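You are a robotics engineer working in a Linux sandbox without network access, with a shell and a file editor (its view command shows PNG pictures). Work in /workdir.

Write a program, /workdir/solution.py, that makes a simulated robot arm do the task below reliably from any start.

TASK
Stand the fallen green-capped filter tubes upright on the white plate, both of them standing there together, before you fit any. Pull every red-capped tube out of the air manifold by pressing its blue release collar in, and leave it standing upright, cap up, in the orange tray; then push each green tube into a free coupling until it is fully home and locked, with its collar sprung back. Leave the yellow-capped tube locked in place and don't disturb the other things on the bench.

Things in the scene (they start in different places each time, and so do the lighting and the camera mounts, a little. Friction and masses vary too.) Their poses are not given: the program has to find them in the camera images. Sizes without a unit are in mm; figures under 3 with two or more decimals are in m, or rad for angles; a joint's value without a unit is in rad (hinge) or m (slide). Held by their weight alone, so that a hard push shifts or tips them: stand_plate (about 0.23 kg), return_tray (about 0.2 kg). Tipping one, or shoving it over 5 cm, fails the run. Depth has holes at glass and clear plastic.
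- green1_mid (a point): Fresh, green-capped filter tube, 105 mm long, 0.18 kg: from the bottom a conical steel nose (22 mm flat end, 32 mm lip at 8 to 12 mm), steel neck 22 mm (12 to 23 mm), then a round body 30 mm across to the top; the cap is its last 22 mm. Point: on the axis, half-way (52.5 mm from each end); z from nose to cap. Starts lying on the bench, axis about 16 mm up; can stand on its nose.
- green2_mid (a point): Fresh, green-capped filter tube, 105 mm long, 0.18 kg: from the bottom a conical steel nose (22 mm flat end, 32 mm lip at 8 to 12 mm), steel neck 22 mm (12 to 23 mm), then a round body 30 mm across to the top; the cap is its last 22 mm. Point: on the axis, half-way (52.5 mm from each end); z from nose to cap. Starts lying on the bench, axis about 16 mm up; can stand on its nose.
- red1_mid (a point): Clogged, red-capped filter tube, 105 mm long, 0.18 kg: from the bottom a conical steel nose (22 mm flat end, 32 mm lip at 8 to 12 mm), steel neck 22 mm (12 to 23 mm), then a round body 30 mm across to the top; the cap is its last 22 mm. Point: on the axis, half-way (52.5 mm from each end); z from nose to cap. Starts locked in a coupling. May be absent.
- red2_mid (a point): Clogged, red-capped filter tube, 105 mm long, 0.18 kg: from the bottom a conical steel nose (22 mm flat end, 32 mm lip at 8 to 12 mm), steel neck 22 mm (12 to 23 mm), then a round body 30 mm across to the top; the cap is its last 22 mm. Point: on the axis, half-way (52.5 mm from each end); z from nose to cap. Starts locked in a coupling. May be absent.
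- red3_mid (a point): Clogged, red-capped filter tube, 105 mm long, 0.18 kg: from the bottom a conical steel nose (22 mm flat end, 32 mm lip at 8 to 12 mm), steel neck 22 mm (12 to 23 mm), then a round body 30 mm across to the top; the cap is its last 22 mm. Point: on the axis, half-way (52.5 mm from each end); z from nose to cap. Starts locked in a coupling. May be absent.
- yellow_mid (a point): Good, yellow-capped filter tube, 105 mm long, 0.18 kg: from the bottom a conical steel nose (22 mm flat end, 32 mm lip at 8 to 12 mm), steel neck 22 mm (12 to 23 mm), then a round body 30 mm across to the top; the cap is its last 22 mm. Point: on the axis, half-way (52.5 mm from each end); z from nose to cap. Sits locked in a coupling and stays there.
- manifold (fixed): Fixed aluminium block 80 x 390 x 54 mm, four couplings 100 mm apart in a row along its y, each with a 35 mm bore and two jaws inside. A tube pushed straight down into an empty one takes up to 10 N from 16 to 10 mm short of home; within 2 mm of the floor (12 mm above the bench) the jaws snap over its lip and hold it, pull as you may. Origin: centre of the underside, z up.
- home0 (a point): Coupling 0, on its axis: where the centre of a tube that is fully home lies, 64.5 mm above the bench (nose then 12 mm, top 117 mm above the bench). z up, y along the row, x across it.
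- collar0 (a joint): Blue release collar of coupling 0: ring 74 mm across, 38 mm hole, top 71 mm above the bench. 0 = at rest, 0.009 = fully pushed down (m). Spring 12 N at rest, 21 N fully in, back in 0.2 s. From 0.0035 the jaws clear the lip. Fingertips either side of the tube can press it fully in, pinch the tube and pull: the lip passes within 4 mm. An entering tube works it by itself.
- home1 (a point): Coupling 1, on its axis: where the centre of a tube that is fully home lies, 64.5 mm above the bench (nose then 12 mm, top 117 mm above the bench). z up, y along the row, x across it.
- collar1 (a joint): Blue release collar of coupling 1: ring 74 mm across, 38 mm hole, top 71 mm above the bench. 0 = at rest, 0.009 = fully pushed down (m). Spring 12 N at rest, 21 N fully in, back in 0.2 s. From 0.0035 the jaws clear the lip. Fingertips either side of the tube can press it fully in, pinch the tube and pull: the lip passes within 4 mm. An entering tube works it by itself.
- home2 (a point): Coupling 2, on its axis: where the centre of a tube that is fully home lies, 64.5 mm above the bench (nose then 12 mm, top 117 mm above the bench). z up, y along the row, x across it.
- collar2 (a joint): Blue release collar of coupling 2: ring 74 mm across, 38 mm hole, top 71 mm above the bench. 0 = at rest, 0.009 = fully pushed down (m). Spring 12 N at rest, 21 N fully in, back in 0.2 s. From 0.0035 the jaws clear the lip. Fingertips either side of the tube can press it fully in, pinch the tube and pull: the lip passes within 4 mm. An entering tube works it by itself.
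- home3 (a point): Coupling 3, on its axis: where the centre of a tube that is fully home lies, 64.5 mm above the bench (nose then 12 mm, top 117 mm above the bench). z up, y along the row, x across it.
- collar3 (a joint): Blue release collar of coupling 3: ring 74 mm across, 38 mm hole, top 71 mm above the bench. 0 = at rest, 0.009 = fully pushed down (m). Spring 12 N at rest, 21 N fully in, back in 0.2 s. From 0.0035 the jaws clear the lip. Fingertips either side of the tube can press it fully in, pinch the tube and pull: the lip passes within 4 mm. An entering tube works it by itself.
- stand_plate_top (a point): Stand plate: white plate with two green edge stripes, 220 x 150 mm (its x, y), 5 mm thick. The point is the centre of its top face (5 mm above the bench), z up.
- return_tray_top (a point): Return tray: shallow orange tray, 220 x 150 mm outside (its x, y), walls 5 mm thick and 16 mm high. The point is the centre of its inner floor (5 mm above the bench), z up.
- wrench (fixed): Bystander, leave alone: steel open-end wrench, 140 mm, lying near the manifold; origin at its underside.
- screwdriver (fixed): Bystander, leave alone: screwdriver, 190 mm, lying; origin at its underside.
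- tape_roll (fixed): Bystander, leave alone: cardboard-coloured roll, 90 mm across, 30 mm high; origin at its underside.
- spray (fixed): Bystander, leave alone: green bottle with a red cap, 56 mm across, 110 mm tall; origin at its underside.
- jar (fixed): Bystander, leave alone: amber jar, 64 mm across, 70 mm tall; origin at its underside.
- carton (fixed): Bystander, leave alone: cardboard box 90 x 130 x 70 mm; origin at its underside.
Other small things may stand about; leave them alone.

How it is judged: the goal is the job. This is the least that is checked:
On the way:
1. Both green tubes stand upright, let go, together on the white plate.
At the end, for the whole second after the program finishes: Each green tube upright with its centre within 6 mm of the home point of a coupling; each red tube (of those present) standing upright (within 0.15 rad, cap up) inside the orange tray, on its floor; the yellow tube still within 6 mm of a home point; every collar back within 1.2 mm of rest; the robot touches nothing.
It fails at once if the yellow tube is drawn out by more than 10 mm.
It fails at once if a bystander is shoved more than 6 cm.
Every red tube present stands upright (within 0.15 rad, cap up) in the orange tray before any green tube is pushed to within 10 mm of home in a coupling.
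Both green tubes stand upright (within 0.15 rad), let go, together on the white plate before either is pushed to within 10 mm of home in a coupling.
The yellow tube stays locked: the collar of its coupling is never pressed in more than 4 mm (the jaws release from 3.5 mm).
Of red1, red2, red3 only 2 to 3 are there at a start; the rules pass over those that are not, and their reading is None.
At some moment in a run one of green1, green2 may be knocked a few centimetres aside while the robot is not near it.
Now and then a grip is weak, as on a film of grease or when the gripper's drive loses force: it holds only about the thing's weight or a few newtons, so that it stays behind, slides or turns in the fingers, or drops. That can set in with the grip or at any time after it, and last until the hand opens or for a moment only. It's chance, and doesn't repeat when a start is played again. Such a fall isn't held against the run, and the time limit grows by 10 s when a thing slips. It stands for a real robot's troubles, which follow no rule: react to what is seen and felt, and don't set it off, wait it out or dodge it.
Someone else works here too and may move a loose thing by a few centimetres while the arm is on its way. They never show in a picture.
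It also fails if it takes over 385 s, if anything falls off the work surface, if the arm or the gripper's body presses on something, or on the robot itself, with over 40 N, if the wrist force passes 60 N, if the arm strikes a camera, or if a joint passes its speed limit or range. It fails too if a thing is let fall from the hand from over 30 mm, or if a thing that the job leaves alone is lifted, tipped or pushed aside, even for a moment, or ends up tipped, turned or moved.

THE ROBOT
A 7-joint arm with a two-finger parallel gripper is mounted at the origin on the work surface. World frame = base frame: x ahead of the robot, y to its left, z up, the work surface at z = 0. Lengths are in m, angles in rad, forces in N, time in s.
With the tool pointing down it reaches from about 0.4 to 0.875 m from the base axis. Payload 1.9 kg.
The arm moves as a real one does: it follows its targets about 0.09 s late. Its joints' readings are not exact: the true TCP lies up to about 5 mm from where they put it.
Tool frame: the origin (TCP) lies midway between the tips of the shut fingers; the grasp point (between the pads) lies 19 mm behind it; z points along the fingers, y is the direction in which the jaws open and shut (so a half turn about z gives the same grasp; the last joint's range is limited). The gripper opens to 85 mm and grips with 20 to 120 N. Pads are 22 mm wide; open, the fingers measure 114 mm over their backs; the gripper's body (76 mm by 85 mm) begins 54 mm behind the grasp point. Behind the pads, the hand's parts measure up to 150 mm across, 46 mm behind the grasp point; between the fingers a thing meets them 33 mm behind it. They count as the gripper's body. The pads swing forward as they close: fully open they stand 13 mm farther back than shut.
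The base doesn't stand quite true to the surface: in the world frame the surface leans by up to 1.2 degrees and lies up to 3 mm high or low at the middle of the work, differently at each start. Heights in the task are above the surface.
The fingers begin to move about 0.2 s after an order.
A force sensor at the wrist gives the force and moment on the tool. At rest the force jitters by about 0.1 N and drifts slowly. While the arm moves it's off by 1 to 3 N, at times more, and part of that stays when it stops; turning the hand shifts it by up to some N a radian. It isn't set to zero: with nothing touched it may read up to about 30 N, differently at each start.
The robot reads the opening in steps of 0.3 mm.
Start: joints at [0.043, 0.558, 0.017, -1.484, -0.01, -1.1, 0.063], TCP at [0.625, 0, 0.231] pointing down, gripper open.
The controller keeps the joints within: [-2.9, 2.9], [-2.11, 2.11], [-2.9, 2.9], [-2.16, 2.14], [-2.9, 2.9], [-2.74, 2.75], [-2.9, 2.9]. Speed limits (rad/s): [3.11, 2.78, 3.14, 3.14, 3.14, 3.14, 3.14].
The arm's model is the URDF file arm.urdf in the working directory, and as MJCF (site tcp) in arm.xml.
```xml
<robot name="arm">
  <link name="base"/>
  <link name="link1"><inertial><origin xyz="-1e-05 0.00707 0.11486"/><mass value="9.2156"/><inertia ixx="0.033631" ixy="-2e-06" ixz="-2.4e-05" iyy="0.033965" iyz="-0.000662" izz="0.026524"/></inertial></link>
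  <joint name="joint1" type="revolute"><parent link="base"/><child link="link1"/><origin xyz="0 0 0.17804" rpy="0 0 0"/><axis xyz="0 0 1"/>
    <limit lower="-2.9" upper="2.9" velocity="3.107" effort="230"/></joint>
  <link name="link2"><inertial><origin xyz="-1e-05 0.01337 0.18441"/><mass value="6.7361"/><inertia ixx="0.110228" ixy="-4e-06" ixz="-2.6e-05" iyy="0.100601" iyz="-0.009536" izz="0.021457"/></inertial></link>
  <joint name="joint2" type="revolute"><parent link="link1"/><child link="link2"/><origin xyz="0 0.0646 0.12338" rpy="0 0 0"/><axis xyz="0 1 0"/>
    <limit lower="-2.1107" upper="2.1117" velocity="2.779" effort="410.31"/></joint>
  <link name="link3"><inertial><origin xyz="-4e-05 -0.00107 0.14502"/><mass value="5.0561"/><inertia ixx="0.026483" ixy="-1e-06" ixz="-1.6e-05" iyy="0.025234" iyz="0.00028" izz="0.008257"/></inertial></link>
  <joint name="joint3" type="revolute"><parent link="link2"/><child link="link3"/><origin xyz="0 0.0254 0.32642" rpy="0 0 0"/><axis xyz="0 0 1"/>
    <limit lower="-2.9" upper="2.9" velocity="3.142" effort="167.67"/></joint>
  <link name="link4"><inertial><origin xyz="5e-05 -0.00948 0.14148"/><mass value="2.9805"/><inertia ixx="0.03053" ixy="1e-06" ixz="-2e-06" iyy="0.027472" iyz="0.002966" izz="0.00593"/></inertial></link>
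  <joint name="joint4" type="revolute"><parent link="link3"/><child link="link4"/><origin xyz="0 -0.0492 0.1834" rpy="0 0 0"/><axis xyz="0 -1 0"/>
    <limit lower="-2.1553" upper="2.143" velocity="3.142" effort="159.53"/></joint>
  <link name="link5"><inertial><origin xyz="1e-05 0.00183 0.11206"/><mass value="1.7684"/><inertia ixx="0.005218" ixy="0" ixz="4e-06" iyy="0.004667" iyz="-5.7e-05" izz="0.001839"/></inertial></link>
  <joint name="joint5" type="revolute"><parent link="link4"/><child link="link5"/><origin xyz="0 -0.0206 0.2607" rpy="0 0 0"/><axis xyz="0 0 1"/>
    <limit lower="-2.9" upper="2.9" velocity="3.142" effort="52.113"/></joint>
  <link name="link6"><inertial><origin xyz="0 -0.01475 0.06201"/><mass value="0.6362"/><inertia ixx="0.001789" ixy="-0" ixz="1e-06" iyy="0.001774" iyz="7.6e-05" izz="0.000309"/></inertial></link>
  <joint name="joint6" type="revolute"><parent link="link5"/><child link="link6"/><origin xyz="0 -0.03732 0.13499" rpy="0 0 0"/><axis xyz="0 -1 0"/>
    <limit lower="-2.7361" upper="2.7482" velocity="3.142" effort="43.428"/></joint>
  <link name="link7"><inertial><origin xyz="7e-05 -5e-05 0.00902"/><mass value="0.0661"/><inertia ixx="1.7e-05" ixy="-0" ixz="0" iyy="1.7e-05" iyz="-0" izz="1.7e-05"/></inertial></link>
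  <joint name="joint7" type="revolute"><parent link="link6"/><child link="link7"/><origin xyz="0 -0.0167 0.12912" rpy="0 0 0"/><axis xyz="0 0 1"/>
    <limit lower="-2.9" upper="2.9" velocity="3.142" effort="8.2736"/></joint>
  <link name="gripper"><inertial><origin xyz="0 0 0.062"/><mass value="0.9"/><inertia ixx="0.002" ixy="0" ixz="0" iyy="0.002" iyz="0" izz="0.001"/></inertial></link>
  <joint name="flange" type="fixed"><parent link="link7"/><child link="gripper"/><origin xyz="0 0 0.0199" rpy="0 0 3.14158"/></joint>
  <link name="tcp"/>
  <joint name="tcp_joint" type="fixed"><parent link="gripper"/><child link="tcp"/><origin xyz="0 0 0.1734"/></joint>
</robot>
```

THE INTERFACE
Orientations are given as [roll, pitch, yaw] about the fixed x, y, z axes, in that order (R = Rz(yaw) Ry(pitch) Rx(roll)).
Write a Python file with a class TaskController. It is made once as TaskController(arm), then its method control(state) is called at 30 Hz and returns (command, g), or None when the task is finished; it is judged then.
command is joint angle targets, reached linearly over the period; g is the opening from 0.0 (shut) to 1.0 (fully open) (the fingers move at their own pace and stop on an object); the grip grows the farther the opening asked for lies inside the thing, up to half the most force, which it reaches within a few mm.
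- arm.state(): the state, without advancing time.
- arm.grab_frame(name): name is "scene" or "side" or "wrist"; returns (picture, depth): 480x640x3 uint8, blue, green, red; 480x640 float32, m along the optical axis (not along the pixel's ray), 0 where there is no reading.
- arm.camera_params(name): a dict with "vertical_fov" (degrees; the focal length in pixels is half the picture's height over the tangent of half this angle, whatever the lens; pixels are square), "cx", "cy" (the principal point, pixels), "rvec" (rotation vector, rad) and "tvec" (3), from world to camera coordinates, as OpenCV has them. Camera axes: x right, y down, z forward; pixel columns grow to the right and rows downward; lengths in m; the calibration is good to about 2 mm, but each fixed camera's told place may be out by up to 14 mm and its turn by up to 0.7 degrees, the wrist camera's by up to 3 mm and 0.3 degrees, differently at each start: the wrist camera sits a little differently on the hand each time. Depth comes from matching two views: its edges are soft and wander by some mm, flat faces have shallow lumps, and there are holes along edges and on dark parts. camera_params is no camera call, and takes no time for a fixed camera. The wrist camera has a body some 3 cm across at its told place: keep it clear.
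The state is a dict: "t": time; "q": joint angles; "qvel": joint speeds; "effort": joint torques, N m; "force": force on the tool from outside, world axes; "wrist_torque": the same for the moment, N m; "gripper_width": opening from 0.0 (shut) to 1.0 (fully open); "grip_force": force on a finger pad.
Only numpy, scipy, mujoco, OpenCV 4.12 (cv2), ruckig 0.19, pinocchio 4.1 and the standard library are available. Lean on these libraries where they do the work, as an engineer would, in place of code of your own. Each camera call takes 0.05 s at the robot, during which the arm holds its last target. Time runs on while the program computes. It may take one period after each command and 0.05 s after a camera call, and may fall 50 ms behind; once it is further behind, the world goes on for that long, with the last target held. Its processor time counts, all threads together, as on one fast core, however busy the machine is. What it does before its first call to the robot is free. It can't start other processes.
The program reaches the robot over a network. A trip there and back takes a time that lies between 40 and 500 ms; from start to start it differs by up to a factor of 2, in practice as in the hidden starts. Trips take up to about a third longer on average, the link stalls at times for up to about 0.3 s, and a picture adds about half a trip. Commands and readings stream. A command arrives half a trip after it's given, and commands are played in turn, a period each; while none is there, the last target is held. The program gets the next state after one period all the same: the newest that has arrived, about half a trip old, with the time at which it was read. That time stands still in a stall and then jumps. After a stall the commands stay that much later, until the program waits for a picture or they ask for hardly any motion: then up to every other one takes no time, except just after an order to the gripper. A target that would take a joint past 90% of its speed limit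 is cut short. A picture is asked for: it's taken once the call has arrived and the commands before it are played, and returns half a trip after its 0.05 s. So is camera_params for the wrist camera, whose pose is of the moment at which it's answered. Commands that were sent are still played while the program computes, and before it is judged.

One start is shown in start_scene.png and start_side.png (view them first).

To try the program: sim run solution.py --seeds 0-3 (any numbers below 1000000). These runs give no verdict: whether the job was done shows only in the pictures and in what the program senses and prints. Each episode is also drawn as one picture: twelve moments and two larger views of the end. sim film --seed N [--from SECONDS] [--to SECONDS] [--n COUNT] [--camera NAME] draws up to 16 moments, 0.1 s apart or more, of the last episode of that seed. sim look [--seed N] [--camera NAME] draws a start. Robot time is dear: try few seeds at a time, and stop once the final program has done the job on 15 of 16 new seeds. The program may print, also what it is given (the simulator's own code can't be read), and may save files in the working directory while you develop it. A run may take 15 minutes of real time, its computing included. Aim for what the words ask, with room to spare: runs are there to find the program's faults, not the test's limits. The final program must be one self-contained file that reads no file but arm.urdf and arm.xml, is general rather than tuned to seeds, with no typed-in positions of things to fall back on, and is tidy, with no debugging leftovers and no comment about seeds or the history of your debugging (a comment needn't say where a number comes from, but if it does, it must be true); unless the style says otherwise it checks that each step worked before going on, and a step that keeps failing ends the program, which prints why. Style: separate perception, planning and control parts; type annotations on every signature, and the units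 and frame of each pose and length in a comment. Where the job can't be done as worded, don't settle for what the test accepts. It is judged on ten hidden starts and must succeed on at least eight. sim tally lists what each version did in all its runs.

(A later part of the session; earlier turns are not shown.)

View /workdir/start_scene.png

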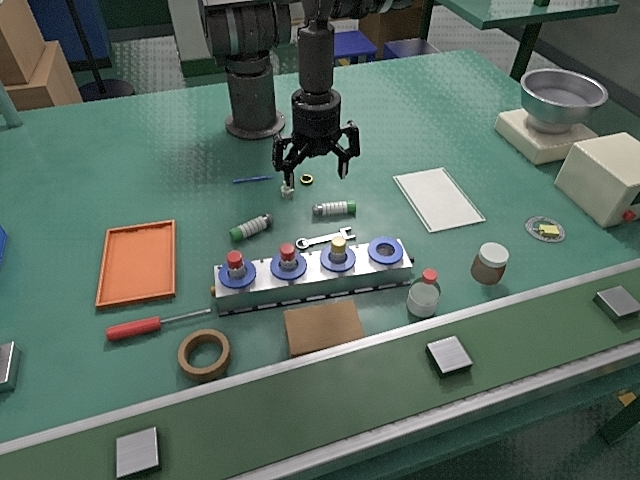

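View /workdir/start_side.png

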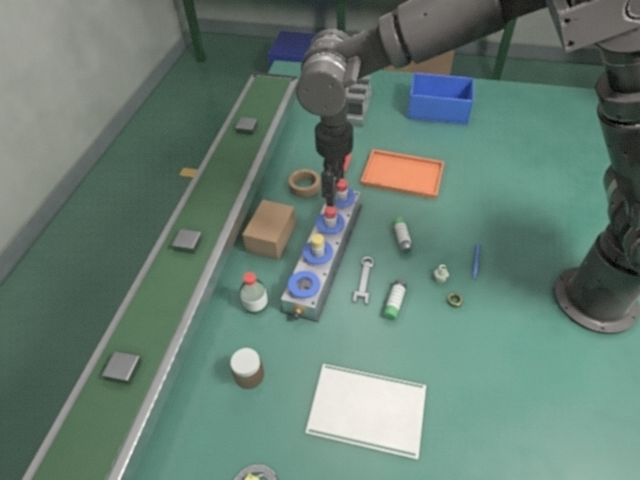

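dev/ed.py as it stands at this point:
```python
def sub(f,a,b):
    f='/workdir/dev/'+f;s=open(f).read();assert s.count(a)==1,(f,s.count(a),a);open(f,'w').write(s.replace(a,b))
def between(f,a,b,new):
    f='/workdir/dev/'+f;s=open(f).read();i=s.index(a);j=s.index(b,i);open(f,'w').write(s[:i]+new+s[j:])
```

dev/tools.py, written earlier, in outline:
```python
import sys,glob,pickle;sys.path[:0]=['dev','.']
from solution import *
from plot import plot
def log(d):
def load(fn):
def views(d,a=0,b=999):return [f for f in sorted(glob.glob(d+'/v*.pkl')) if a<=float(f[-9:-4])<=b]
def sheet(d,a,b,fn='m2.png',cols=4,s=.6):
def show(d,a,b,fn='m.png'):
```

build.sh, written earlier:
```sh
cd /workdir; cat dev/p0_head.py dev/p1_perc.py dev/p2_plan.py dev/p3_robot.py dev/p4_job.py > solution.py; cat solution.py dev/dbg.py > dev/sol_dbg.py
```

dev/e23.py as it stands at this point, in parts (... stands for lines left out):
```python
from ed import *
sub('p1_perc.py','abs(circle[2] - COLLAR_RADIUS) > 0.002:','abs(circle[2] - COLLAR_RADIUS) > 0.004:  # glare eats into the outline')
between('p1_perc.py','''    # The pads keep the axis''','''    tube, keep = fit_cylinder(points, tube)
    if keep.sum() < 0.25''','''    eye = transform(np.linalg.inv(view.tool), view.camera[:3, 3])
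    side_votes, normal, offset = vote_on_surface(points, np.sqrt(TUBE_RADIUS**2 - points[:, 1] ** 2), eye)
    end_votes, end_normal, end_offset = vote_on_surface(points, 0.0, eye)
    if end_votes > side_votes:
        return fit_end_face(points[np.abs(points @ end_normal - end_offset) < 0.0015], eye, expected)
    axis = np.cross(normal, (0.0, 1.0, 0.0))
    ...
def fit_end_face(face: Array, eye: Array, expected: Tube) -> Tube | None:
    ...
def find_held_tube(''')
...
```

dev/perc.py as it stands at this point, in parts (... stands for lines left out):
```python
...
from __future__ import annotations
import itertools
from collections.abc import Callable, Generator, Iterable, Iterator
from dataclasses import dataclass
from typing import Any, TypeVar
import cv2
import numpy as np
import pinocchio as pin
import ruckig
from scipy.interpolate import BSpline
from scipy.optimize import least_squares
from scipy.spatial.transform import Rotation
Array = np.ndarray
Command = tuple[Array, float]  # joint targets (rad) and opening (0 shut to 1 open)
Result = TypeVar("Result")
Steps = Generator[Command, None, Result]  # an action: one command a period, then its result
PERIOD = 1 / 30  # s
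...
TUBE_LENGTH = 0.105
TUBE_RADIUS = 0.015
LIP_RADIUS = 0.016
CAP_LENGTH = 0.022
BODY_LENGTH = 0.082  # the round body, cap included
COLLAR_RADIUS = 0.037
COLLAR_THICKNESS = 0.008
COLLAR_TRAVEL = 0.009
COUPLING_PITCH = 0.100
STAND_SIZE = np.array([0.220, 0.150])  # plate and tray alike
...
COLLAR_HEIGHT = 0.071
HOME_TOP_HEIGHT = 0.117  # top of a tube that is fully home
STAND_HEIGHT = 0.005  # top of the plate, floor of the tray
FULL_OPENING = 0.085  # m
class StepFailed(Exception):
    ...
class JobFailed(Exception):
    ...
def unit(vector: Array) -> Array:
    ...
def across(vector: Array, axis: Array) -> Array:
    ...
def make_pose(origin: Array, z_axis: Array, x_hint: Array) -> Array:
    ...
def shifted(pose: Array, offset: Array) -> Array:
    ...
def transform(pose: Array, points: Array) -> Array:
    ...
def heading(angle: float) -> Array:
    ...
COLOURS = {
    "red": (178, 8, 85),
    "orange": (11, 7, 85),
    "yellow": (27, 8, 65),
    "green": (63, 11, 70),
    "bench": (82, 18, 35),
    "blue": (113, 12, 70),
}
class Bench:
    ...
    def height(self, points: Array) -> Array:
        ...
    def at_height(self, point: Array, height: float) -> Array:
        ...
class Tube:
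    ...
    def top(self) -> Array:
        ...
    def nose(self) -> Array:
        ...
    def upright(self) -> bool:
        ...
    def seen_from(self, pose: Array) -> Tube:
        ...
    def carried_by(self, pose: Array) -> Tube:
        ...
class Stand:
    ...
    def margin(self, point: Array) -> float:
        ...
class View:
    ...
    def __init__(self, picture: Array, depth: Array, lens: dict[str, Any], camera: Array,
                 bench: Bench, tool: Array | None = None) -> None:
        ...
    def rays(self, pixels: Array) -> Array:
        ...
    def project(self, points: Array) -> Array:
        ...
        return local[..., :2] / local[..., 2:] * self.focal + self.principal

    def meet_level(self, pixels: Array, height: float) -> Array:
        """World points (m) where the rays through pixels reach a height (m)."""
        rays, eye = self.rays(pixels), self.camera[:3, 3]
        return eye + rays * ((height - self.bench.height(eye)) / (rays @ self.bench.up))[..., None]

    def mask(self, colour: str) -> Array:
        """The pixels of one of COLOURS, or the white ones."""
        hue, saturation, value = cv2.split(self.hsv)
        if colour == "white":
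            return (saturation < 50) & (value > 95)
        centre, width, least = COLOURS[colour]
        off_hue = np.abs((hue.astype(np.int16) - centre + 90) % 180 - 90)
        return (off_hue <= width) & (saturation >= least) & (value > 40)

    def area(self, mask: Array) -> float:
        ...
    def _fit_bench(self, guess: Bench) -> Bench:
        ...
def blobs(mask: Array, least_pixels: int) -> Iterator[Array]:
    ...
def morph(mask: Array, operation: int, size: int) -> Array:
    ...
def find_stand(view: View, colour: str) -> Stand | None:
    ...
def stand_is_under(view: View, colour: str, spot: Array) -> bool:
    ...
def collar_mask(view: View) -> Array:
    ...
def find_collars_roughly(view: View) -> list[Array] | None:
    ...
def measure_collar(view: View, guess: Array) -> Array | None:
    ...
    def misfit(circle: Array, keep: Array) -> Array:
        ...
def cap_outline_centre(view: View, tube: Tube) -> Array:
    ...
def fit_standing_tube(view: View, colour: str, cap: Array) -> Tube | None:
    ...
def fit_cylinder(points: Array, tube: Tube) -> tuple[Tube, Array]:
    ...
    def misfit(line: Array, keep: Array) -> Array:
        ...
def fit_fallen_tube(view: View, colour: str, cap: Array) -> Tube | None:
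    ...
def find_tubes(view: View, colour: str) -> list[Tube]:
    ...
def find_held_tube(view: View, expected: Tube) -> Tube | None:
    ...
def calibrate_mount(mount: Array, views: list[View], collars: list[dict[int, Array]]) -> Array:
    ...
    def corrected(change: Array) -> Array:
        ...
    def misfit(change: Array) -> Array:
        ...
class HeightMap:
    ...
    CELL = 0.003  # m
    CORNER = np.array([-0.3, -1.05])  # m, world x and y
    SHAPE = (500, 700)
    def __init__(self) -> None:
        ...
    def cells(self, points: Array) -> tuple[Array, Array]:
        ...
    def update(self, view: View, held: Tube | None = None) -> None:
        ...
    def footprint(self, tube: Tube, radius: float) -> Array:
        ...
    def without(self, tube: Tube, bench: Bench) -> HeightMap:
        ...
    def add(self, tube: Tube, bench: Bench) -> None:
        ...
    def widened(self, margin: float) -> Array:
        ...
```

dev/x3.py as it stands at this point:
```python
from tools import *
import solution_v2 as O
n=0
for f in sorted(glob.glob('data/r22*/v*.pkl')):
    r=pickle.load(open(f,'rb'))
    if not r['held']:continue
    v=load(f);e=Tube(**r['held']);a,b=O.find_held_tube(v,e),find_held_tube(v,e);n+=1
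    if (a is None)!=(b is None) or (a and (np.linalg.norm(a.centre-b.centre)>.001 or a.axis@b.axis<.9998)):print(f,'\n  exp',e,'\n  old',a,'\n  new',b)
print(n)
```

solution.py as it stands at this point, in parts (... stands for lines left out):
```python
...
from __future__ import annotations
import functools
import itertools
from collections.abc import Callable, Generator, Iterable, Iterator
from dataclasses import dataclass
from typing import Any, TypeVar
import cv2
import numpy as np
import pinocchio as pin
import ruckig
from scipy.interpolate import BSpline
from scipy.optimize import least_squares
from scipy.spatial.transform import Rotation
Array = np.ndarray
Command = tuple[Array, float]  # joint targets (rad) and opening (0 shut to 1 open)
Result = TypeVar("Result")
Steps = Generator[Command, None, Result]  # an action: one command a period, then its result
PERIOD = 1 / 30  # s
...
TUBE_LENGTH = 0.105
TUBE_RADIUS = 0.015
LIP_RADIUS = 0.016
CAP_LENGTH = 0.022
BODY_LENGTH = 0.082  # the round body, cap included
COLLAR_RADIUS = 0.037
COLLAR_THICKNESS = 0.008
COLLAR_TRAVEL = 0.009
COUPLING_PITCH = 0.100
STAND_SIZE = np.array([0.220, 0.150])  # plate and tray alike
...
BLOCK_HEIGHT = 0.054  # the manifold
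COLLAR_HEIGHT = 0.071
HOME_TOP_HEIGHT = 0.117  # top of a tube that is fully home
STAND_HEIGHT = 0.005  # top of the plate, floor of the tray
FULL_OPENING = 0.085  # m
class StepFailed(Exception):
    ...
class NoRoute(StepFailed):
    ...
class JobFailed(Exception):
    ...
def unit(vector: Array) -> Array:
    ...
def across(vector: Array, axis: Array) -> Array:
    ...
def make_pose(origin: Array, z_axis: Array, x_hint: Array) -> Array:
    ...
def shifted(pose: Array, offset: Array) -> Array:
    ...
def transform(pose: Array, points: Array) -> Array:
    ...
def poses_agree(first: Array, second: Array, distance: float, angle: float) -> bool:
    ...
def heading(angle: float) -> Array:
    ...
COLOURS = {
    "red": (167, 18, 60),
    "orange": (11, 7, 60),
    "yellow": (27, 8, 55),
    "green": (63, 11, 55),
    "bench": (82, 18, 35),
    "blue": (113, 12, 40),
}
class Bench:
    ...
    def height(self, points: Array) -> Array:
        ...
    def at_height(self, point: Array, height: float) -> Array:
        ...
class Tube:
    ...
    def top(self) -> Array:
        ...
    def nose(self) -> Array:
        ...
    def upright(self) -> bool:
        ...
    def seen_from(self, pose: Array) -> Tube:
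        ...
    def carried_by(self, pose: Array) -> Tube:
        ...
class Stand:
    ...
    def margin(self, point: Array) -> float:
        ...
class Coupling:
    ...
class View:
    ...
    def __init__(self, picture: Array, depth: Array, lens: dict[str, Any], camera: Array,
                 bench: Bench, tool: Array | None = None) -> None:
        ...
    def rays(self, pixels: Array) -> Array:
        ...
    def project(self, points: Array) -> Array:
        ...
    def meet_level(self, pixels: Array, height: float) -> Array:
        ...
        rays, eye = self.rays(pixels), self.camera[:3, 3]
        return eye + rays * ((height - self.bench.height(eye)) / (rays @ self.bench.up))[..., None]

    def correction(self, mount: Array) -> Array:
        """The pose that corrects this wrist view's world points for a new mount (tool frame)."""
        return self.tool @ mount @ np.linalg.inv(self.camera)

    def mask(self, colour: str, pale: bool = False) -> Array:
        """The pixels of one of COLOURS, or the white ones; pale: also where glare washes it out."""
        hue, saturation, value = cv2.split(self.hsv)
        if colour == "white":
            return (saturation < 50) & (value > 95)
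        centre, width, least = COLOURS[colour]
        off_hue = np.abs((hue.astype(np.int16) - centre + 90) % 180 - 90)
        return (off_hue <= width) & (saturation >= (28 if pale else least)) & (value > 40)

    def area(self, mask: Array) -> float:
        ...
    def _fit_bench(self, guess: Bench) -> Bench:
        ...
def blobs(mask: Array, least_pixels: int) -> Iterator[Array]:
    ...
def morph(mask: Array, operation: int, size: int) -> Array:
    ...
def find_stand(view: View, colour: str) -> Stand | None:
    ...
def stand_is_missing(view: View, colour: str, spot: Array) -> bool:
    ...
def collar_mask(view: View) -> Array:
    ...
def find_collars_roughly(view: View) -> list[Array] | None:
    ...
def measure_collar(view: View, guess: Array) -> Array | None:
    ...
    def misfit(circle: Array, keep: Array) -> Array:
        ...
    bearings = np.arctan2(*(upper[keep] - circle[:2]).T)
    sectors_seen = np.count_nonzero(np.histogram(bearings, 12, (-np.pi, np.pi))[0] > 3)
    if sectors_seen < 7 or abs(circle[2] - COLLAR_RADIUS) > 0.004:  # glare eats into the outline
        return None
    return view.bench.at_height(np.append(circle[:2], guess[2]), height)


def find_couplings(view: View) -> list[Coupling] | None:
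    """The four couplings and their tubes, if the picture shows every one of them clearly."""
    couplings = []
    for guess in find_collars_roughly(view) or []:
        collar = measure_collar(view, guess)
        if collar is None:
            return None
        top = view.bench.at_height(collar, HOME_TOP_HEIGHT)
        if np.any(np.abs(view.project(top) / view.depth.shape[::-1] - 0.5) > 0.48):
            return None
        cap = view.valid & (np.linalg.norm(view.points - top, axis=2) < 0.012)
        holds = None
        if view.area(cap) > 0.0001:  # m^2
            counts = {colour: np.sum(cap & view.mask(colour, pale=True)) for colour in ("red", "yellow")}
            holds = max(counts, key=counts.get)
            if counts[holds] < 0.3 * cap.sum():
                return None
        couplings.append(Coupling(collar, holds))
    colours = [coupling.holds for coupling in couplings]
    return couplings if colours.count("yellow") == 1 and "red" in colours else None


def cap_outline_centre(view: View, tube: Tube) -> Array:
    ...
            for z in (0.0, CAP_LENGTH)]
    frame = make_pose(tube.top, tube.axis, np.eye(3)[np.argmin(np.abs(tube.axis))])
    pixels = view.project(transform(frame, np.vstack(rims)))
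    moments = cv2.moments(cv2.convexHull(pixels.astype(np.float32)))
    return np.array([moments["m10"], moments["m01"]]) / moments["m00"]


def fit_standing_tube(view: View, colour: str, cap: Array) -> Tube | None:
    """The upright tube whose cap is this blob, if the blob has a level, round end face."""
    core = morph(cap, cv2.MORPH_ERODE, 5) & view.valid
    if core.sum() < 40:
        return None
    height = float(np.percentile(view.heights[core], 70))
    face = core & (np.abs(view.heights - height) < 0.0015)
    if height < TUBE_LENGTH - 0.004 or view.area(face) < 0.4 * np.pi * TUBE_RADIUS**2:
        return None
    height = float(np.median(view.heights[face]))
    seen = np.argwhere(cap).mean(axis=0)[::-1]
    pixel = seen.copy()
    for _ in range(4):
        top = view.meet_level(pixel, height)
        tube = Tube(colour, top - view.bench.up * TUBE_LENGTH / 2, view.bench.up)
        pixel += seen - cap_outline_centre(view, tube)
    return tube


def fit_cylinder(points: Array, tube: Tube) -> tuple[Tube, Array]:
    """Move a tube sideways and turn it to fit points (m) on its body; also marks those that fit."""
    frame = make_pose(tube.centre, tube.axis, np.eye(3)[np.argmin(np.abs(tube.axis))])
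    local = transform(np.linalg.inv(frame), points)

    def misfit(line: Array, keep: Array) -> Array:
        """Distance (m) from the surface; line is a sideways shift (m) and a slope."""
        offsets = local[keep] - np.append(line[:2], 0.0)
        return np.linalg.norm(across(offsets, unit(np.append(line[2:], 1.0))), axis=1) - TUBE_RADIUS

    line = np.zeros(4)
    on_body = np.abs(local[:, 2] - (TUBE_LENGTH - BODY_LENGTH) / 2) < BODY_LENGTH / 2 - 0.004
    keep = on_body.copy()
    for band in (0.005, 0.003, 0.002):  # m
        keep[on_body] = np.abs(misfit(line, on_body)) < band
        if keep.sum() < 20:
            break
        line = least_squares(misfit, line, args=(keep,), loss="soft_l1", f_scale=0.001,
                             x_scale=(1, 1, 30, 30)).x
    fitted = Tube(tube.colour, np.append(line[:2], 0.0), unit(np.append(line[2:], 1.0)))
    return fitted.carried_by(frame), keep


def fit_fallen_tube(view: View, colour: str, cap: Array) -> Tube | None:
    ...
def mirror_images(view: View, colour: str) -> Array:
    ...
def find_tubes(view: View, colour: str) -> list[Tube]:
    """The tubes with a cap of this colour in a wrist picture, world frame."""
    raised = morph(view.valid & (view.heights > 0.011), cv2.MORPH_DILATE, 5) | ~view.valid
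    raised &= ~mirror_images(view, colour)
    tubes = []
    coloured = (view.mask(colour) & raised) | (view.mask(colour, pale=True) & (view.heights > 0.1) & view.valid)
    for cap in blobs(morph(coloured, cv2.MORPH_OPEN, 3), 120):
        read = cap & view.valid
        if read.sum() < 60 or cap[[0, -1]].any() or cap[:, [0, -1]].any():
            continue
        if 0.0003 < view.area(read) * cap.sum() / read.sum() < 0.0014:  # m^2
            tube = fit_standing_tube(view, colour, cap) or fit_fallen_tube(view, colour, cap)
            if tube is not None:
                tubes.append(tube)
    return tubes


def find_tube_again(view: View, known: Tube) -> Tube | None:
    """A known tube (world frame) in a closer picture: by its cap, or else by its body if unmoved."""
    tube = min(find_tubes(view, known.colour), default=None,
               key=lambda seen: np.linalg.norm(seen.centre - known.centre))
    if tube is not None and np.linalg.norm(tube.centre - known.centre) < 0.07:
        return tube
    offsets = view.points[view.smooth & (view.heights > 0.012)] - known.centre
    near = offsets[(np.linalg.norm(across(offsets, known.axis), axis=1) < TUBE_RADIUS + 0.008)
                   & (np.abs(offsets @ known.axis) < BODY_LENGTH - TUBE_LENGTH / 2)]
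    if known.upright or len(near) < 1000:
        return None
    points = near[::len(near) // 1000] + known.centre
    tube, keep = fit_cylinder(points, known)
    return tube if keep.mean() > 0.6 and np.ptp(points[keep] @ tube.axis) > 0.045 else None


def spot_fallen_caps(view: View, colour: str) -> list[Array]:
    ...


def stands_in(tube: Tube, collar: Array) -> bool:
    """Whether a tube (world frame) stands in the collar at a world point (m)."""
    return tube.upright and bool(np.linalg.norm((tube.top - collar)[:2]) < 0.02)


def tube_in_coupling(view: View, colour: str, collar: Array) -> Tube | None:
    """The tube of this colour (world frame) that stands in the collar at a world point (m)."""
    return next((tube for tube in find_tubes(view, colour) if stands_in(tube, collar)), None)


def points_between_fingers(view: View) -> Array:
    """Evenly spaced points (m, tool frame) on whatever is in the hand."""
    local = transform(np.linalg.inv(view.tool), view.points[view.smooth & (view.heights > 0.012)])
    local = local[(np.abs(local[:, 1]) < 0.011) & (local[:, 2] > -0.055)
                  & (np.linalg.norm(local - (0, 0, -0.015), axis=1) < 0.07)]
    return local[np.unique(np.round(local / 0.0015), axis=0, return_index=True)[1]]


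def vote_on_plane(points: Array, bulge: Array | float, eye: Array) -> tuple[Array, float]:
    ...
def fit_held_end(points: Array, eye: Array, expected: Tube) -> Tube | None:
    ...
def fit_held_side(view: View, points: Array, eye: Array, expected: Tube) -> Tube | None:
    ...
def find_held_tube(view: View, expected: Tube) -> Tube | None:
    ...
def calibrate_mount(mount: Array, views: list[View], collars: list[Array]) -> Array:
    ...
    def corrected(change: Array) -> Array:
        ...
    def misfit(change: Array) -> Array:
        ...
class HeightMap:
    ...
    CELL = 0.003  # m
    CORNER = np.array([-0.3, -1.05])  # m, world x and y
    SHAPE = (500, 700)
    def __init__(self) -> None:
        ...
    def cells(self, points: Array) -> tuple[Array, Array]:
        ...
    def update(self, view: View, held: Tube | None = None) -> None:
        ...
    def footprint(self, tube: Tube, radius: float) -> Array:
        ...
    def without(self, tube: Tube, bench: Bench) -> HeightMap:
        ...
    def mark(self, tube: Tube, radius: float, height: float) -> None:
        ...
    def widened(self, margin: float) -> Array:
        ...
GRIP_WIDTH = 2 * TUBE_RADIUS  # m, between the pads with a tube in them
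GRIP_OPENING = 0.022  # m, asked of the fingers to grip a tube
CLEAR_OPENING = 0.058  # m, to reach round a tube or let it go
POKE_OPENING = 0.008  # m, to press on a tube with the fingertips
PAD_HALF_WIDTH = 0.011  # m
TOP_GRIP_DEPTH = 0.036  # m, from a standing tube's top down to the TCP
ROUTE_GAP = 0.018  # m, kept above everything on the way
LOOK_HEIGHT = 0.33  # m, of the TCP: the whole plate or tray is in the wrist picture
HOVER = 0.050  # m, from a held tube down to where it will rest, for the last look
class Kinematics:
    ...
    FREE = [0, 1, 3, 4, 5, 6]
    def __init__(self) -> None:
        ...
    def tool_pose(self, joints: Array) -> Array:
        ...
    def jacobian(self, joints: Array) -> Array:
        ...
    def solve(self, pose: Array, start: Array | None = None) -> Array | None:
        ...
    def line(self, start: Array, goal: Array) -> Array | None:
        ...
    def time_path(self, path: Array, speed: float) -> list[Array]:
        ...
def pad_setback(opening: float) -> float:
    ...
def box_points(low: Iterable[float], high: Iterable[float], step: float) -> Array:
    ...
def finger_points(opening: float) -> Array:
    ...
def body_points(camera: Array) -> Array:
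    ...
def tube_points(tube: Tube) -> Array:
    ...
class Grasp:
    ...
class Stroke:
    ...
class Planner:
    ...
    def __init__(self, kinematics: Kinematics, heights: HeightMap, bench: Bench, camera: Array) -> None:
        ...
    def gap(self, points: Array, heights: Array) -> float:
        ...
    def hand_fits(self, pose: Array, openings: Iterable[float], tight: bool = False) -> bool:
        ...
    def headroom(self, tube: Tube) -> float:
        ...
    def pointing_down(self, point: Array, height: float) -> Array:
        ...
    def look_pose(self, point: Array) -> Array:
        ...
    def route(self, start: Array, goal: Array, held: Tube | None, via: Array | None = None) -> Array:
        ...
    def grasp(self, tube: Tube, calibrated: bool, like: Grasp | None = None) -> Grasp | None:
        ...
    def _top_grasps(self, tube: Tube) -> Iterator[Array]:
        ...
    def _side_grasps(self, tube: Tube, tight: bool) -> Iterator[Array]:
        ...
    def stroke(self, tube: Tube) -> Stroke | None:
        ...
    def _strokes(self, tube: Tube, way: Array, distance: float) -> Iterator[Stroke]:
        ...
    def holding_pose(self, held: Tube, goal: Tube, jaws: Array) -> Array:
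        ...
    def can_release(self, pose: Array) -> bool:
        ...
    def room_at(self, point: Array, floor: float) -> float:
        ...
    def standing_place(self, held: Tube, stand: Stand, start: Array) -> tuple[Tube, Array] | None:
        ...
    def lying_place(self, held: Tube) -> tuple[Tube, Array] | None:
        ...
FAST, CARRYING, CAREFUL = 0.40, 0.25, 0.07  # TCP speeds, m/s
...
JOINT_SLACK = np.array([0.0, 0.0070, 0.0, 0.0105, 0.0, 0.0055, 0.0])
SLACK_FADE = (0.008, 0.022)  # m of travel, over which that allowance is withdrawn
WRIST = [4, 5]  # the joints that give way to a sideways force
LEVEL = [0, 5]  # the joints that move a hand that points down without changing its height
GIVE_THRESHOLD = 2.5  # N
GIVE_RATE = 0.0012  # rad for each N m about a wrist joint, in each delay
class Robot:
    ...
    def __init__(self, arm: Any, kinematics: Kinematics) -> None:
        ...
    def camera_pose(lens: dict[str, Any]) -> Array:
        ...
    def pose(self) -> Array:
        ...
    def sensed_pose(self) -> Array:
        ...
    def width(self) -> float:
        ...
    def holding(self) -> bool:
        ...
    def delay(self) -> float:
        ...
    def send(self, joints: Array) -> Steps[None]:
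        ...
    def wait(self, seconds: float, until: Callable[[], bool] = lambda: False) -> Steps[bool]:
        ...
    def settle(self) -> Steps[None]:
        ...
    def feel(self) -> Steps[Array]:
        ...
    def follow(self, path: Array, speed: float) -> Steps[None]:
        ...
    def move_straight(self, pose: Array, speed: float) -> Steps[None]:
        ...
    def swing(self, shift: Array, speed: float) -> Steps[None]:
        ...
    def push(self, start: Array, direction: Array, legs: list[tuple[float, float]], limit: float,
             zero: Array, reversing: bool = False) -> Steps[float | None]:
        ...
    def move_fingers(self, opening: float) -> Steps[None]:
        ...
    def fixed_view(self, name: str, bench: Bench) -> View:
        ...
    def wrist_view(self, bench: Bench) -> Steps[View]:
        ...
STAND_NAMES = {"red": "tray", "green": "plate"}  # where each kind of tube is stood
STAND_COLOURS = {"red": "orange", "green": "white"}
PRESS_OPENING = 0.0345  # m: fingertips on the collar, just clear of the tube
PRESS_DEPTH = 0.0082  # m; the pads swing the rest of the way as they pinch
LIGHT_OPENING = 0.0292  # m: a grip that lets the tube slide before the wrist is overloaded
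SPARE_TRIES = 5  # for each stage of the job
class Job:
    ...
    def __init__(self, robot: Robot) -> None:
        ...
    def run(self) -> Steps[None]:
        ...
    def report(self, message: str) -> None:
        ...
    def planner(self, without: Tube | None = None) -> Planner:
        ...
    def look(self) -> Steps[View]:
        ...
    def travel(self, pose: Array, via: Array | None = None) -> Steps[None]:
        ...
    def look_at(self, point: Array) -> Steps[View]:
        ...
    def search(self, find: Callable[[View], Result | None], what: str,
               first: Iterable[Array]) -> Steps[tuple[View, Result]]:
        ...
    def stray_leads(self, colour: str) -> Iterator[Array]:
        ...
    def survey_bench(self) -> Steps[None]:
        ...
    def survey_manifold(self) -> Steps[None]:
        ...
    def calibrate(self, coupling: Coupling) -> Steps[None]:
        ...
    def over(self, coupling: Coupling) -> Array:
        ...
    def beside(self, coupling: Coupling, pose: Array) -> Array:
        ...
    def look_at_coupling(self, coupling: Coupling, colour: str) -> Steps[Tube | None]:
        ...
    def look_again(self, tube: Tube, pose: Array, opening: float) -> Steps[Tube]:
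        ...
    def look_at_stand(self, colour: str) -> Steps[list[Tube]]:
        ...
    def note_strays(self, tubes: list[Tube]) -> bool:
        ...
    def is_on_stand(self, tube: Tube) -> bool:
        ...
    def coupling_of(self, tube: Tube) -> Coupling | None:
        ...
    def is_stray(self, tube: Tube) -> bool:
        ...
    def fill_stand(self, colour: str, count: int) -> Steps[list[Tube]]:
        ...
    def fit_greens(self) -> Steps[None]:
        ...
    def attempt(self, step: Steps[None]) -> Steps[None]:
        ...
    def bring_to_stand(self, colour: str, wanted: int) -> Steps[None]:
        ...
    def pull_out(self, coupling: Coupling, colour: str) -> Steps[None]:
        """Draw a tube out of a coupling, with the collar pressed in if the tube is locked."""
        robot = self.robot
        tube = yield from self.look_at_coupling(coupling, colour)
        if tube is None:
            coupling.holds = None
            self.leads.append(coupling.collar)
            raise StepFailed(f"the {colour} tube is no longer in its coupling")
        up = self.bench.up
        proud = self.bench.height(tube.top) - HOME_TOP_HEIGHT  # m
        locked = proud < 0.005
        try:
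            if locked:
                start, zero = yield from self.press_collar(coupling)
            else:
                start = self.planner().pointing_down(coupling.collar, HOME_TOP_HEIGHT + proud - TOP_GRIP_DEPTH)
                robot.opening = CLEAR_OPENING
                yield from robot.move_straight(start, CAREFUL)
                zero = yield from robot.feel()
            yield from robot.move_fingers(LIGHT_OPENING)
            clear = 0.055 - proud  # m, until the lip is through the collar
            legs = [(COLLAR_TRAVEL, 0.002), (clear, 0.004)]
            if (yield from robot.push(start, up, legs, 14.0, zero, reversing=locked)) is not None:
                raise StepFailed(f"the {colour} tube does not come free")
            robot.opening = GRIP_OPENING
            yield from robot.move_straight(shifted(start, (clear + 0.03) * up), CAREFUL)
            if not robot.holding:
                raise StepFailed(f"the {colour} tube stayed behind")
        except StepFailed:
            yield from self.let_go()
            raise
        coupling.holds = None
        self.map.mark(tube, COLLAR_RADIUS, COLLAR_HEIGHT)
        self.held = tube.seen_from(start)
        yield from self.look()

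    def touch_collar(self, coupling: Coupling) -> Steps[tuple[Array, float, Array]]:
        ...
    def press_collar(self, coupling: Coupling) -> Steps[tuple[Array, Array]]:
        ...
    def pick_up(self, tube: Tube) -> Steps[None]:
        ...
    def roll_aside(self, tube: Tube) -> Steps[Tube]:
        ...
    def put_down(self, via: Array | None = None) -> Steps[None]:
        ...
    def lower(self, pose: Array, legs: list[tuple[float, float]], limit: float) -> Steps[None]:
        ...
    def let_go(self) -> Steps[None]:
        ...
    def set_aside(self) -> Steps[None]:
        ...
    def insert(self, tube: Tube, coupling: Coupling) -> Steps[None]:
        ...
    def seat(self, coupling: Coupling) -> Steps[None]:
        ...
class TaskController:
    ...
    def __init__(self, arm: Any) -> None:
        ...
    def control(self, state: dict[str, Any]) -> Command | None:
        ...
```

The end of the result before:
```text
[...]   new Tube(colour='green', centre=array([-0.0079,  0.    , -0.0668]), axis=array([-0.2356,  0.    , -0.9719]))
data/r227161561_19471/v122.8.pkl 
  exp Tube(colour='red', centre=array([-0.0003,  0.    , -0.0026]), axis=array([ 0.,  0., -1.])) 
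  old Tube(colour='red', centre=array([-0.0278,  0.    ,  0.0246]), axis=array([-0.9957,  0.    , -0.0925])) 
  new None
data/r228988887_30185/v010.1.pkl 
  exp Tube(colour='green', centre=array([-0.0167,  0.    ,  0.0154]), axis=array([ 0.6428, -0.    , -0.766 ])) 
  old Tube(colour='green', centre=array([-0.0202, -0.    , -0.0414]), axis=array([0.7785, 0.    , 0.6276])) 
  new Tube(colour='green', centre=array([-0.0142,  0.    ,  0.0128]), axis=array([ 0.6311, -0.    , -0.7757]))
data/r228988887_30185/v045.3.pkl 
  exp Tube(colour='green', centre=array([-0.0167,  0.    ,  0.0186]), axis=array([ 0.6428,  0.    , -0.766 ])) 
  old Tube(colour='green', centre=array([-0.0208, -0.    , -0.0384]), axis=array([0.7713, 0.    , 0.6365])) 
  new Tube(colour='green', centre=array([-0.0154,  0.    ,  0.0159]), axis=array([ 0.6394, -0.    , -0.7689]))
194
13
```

```bash
cd /workdir && md5sum solution.py; sim run solution.py --seeds 106,108-110 2>&1 | tee data/final_108.txt
```

```text
a0eb7658a79041e6d4c3c1320edc4512  solution.py
seed 106: ran (249.45 s, 6.7 s of it while the program computed)
  peaks (forces smoothed over 0.04 s; joint_speed as a share of its limit): {'wrist_N': 27.27, 'joint_speed': 0.53}; upsets: ['green1 knocked at 44.4 s']
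  printed:
      3.5 s  0 of 2 green tubes stand on the plate
     22.4 s  1 of 2 green tubes stand on the plate
     45.2 s  1 of 2 green tubes stand on the plate
     64.8 s  1 of 2 green tubes stand on the plate
     83.7 s  2 of 2 green tubes stand on the plate
     85.9 s  the couplings hold ['red', 'yellow', 'red', None]
    100.6 s  0 of 2 red tubes stand on the tray
    125.9 s  1 of 2 red tubes stand on the tray
    151.9 s  2 of 2 red tubes stand on the tray
    155.0 s  2 of 2 green tubes stand on the plate
    177.2 s  1 of 2 green tubes stand on the plate
    185.0 s  trouble: the green tube is no longer in its coupling
    187.0 s  1 of 2 green tubes stand on the plate
    194.6 s  trouble: the green tube is no longer in its coupling
    196.6 s  1 of 2 green tubes stand on the plate
    206.2 s  trouble: the green tube is no longer in its coupling
    208.2 s  1 of 2 green tubes stand on the plate
    214.4 s  trouble: the green tube is no longer in its coupling
    216.4 s  1 of 2 green tubes stand on the plate
    225.3 s  trouble: the green tube is no longer in its coupling
    227.3 s  1 of 2 green tubes stand on the plate
    236.3 s  trouble: the green tube is no longer in its coupling
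    238.2 s  1 of 2 green tubes stand on the plate
    246.0 s  trouble: the green tube is no longer in its coupling
    248.0 s  1 of 2 green tubes stand on the plate
    248.0 s  giving up: the green tubes keep failing to stand
seed 108: ran (228.34 s, 4.81 s of it while the program computed)
  peaks (forces smoothed over 0.04 s; joint_speed as a share of its limit): {'wrist_N': 28.27, 'joint_speed': 0.53}; upsets: ['green1 was moved 27 mm at 8.0 s', 'green1 knocked at 50.5 s']
  printed:
      4.2 s  0 of 2 green tubes stand on the plate
     28.4 s  1 of 2 green tubes stand on the plate
     49.2 s  1 of 2 green tubes stand on the plate
     69.7 s  1 of 2 green tubes stand on the plate
     90.6 s  2 of 2 green tubes stand on the plate
     92.8 s  the couplings hold [None, 'red', 'red', 'yellow']
    108.6 s  0 of 2 red tubes stand on the tray
    139.2 s  1 of 2 red tubes stand on the tray
    170.5 s  2 of 2 red tubes stand on the tray
    173.7 s  2 of 2 green tubes stand on the plate
    198.0 s  green tube -0.2 mm short of home, collar 0.2 mm in
    200.3 s  1 of 1 green tubes stand on the plate
    224.5 s  green tube -0.1 mm short of home, collar 0.1 mm in
    226.8 s  2 of 2 red tubes stand on the tray
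    226.8 s  done: red tubes in the tray, green tubes locked
seed 109: ran (200.55 s, 3.95 s of it while the program computed)
  peaks (forces smoothed over 0.04 s; joint_speed as a share of its limit): {'wrist_N': 27.73, 'joint_speed': 0.53}
  printed:
      3.9 s  0 of 2 green tubes stand on the plate
     27.4 s  1 of 2 green tubes stand on the plate
     47.3 s  2 of 2 green tubes stand on the plate
     49.4 s  the couplings hold ['red', 'red', 'red', 'yellow']
     64.5 s  0 of 3 red tubes stand on the tray
     91.4 s  1 of 3 red tubes stand on the tray
    118.9 s  2 of 3 red tubes stand on the tray
    146.6 s  3 of 3 red tubes stand on the tray
    149.7 s  2 of 2 green tubes stand on the plate
    172.1 s  green tube -0.2 mm short of home, collar 0.2 mm in
    174.3 s  1 of 1 green tubes stand on the plate
    196.8 s  green tube -0.3 mm short of home, collar 0.2 mm in
    199.1 s  3 of 3 red tubes stand on the tray
    199.1 s  done: red tubes in the tray, green tubes locked
seed 110: ran (207.85 s, 5.16 s of it while the program computed)
  peaks (forces smoothed over 0.04 s; joint_speed as a share of its limit): {'wrist_N': 26.68, 'joint_speed': 0.53}; upsets: ['green2 knocked at 59.0 s']
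  printed:
      3.3 s  0 of 2 green tubes stand on the plate
     21.8 s  0 of 2 green tubes stand on the plate
     41.4 s  1 of 2 green tubes stand on the plate
     59.7 s  1 of 2 green tubes stand on the plate
     76.5 s  1 of 2 green tubes stand on the plate
     96.5 s  2 of 2 green tubes stand on the plate
     98.5 s  the couplings hold [None, 'red', 'red', 'yellow']
    113.1 s  0 of 2 red tubes stand on the tray
    137.7 s  1 of 2 red tubes stand on the tray
    161.5 s  2 of 2 red tubes stand on the tray
    164.5 s  2 of 2 green tubes stand on the plate
    183.0 s  green tube -0.2 mm short of home, collar 0.3 mm in
    184.9 s  1 of 1 green tubes stand on the plate
    204.1 s  green tube -0.2 mm short of home, collar 0.2 mm in
    206.4 s  2 of 2 red tubes stand on the tray
    206.4 s  done: red tubes in the tray, green tubes locked
seed 106 drawn, picture: /workdir/pics/film_47_106.png
seed 108 drawn, picture: /workdir/pics/film_47_108.png
seed 109 drawn, picture: /workdir/pics/film_47_109.png
seed 110 drawn, picture: /workdir/pics/film_47_110.png
4 run
```

```bash
cd /workdir && sed -i 's/>66:/>188:/' dev/sol_short.py && (cat dev/sol_dbg.py; tail -5 dev/sol_short.py) > dev/s.py && mv dev/s.py dev/sol_short.py && sim run dev/sol_short.py --seeds 106 2>&1 | tee o.txt | tail -8; d=$(grep -o 'data/r[0-9_]*' o.txt); echo $d; python3 -c "
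from dev.tools import *
sheet('$d',80,190,'m2.png',6,.45)"; cat dev/caps.py
```

View /workdir/m2.png

```text
    136.3 s  1 of 2 red tubes stand on the tray
          159.2 contact at 0.1 grip 23
    162.7 s  2 of 2 red tubes stand on the tray
    165.7 s  2 of 2 green tubes stand on the plate
          183.3 contact at 57.9 grip 23
    188.0 s  1 of 2 green tubes stand on the plate
seed 106 drawn, picture: /workdir/pics/film_48_106.png
1 run
data/r229486352_14405
from tools import *
from multiprocessing import Pool
def job(f):
    r=pickle.load(open(f,'rb'))
    if r['held'] or r['tool'][2,2]>-.99:return []
    v=load(f);out=[]
    loc=transform(np.linalg.inv(v.tool),v.points)
    T=[t for c in('red','green','yellow') for t in find_tubes(v,c)]
    for b in blobs(v.smooth&(v.heights>.106)&(v.heights<.122)&(loc[...,2]>.015),200):
        p=np.median(v.points[b],0);a=v.area(b)
        if p[0]>.75 or abs(p[1])>.5 or not .0005<a<.0011 or b[[0,1,2,-1]].any() or b[:,[0,1,2,-1]].any():continue
        e=morph(b,cv2.MORPH_ERODE,5);h=v.hsv[e]
        t=[t for t in T if np.linalg.norm(t.top-p)<.015]
        out.append((f,np.median(h[:,0]),np.percentile(h[:,1],10),np.median(h[:,2]),t[0].colour if t else None,np.argwhere(b).mean(0).round(),round(a*1e6)))
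    return out
R=sum(Pool(4).map(job,glob.glob(sys.argv[1]+'/v*.pkl')),[])
for c in('red','green','yellow'):
    A=np.array([r[1:4] for r in R if r[4]==c]);print(c,len(A),np.percentile(A,[0,5,50,95,100],axis=0).T)
for r in R:
    if r[4] is None:print(r)
```

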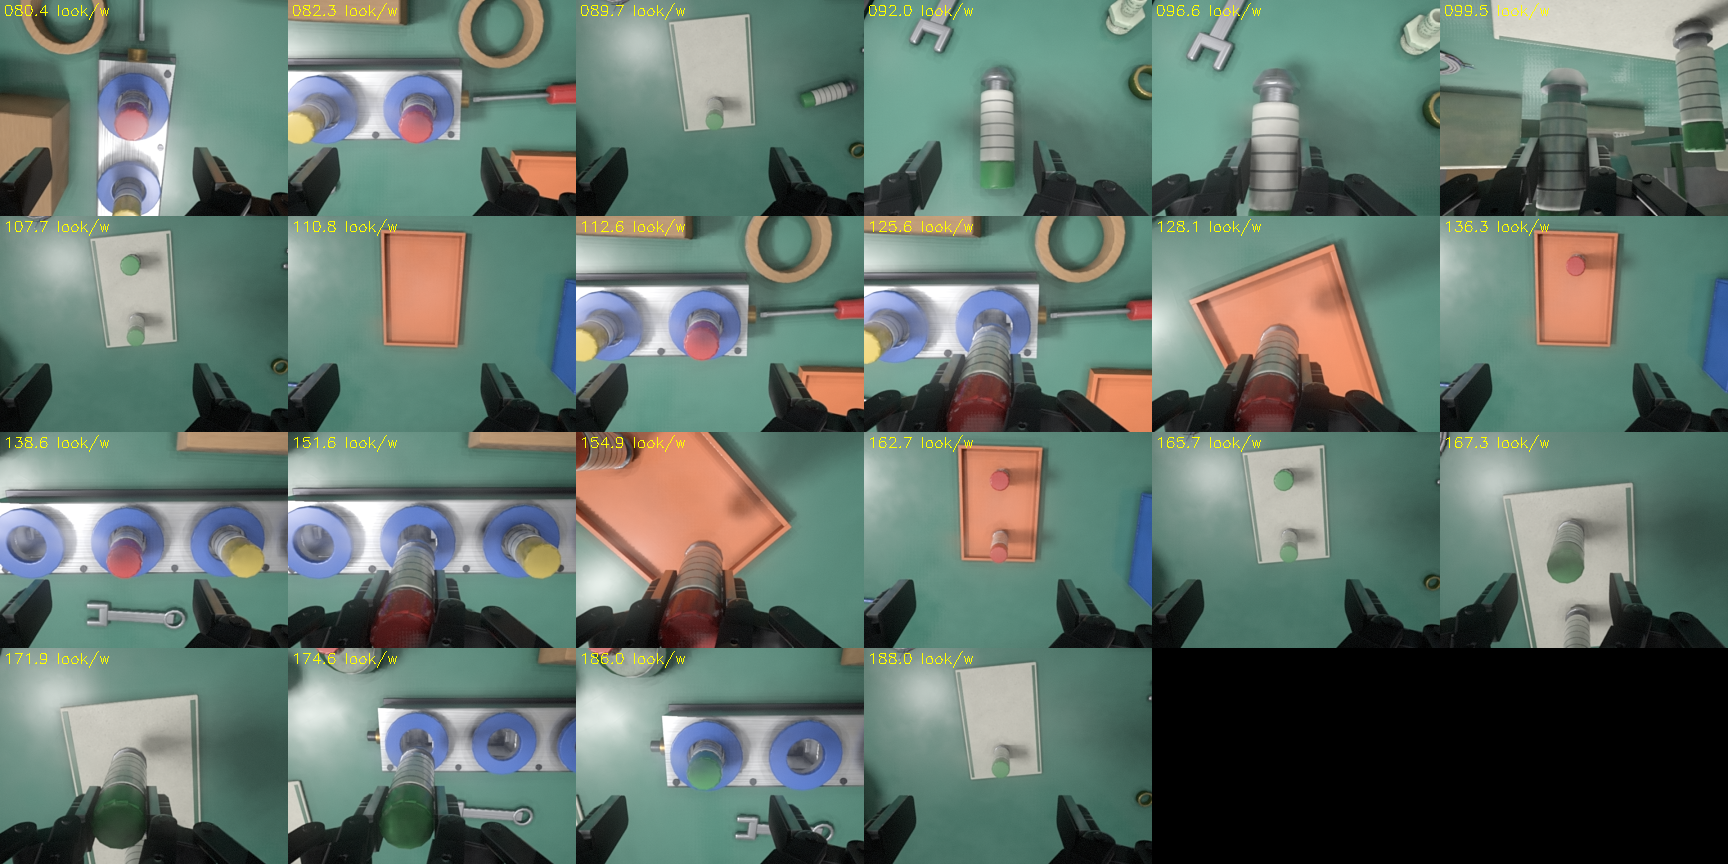

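```bash
cd /workdir && cp solution.py dev/solution_v3.py && cat > dev/e25.py <<'E'
from ed import *
between('p1_perc.py','def fit_standing_tube','def fit_cylinder','''def find_standing_tubes(view: View) -> list[Tube]:
    """The upright tubes of any colour in a wrist picture (world frame), by their round, level tops.

    This goes by depth, because glare and reflections tint the caps.
    """
    beyond_hand = (view.points - view.tool[:3, 3]) @ view.tool[:3, 2] > 0.003  # m
    tubes = []
    for blob in blobs(view.smooth & beyond_hand & (view.heights > TUBE_LENGTH - 0.004), 200):
        face = blob & (np.abs(view.heights - np.percentile(view.heights[blob], 85)) < 0.002)
        face = morph(face, cv2.MORPH_OPEN, 3)
        if face.sum() < 150 or face[[0, -1]].any() or face[:, [0, -1]].any():
            continue
        points = view.points[face]
        _, radius = cv2.minEnclosingCircle(points[:, :2].astype(np.float32))
        if abs(radius - TUBE_RADIUS) < 0.004 and view.area(face) > 0.5 * np.pi * TUBE_RADIUS**2:
            top = view.bench.at_height(points.mean(axis=0), np.median(view.heights[face]))
            tubes.append(Tube(cap_colour(view, face), top - view.bench.up * TUBE_LENGTH / 2, view.bench.up))
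    return tubes


''')
sub('p1_perc.py','def find_couplings(','''def cap_colour(view: View, cap: Array) -> str:
    """The cap colour whose hue is nearest to that of a mask's pixels."""
    mean = view.picture[cap].mean(axis=0).round().astype(np.uint8)
    hue = int(cv2.cvtColor(mean[None, None], cv2.COLOR_BGR2HSV)[0, 0, 0])
    return min(("red", "yellow", "green"), key=lambda colour: abs((hue - COLOURS[colour][0] + 90) % 180 - 90))


def find_couplings(''')
between('p1_perc.py','''        holds = None
''','''    colours = [coupling''','''        couplings.append(Coupling(collar, cap_colour(view, cap) if view.area(cap) > 0.0001 else None))  # m^2
''')
sub('p1_perc.py','''return couplings if colours.count("yellow") == 1 and "red" in colours else None''','''return couplings if colours.count("yellow") == 1 and "red" in colours and "green" not in colours else None''')
between('p1_perc.py','''    tubes = []
    coloured = ''','def find_tube_again','''    tubes = [tube for tube in find_standing_tubes(view) if tube.colour == colour]
    for cap in blobs(morph(view.mask(colour) & raised, cv2.MORPH_OPEN, 3), 120):
        read = cap & view.valid
        if read.sum() < 60 or cap[[0, -1]].any() or cap[:, [0, -1]].any():
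            continue
        low = np.percentile(view.heights[read], 90) < TUBE_LENGTH - 0.004
        if low and 0.0003 < view.area(read) * cap.sum() / read.sum() < 0.0014:  # m^2
            if (tube := fit_fallen_tube(view, colour, cap)) is not None:
                tubes.append(tube)
    return tubes


''')
between('p1_perc.py','def tube_in_coupling','def points_between','''def tube_in_coupling(view: View, colour: str, collar: Array) -> Tube | None:
    """The tube (world frame), known to be of this colour, that stands in the collar at a world point (m)."""
    tubes = (tube for tube in find_standing_tubes(view) if stands_in(tube, collar))
    return next((Tube(colour, tube.centre, tube.axis) for tube in tubes), None)


''')
sub('p1_perc.py','''    def mask(self, colour: str, pale: bool = False) -> Array:
        """The pixels of one of COLOURS, or the white ones; pale: also where glare washes it out."""''','''    def mask(self, colour: str) -> Array:
        """The pixels of one of COLOURS, or the white ones."""''')
sub('p1_perc.py','(28 if pale else least)','least')
E
cd dev && python3 e25.py && cd .. && sh dev/build.sh && awk 'length>120' solution.py; grep -n pale solution.py; cat > dev/x4.py <<'E'
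from tools import *
import solution_v3 as O, solution as N, time
from multiprocessing import Pool
_cc=N.cap_colour;H=[]
def cc(v,cap):
    c=_cc(v,cap);H.append((c,cv2.cvtColor(v.picture[cap].mean(0).round().astype(np.uint8)[None,None],cv2.COLOR_BGR2HSV)[0,0]));return c
N.cap_colour=cc
def job(f):
    r=pickle.load(open(f,'rb'));H.clear()
    if r['held']:return [],[],[]
    v=load(f);o=O.View(r['im'],r['d'],r['lens'],r['cam'],O.Bench(*r['bench']),r['tool']);D=[];M=[]
    tag='/'.join(r['tag'].split('/')[-4:-2])
    for c in('red','green','yellow'):
        a,b=O.find_tubes(o,c),find_tubes(v,c)
        for x in a:
            y=[y for y in b if np.linalg.norm(x.centre-y.centre)<.01]
            if y:D.append(np.r_[y[0].centre-x.centre,x.upright])
            else:M.append(('lost',f,tag,c,x.top,x.upright,v.project(x.top).round()))
        for y in b:
            if not [x for x in a if np.linalg.norm(x.centre-y.centre)<.01]:M.append(('new',f,tag,c,y.top,y.upright,v.project(y.top).round()))
    if 'survey_manifold/search' in r['tag']:
        a,b=O.find_couplings(o),find_couplings(v)
        if (a and [c.holds for c in a])!=(b and [c.holds for c in b]):M.append(('couplings',f,a,b))
    return D,M,list(H)
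R=Pool(4).map(job,sorted(glob.glob('data/r22*/v*.pkl')))
D=np.array(sum((r[0] for r in R),[]));print(len(D),np.percentile(D[D[:,3]>0,:3]*1e3,[0,2,50,98,100],axis=0))
for r in R:
    for m in r[1]:print(*m)
HH=sum((r[2] for r in R),[])
for c in('red','yellow','green'):
    A=np.array([h for k,h in HH if k==c]).astype(int);A[:,0]=(A[:,0]+60)%180-60;print(c,len(A),np.percentile(A,[0,1,50,99,100],axis=0).T)
E
python3 dev/x4.py
```

```text
634 [[-0.4066 -3.3546 -0.0934]
 [-0.1108 -2.3943 -0.0522]
 [ 1.4964 -0.0864 -0.0043]
 [ 4.6509  2.5532  0.0709]
 [ 6.5312  4.2374  0.1006]]
lost data/r226469123_28819/v068.9.pkl look/w green [ 0.4396 -0.3469  0.1039] True [511.  96.]
new data/r227161561_19471/v001.2.pkl look/w red [0.6627 0.1255 0.117 ] True [ 32. 149.]
new data/r228988887_30185/v023.2.pkl look/w red [ 0.6788 -0.1725  0.1203] True [572.  25.]
lost data/r229486352_14405/v047.0.pkl look/w green [0.4343 0.3736 0.1155] True [337. 437.]
new data/r229486352_14405/v186.0.pkl look/w green [0.6806 0.1226 0.1192] True [285. 277.]
red 851 [[ -3.   -3.    0.    1.5   3. ]
 [ 74.   90.5 139.  150.  152. ]
 [158.  160.  199.  237.  241. ]]
yellow 163 [[ 22.  22.  25.  28.  28.]
 [ 93.  93. 121. 131. 131.]
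 [182. 182. 219. 237. 238.]]
green 453 [[ 60.  63.  65.  68.  73.]
 [ 54.  63.  98. 113. 114.]
 [ 93.  94. 151. 181. 187.]]
```

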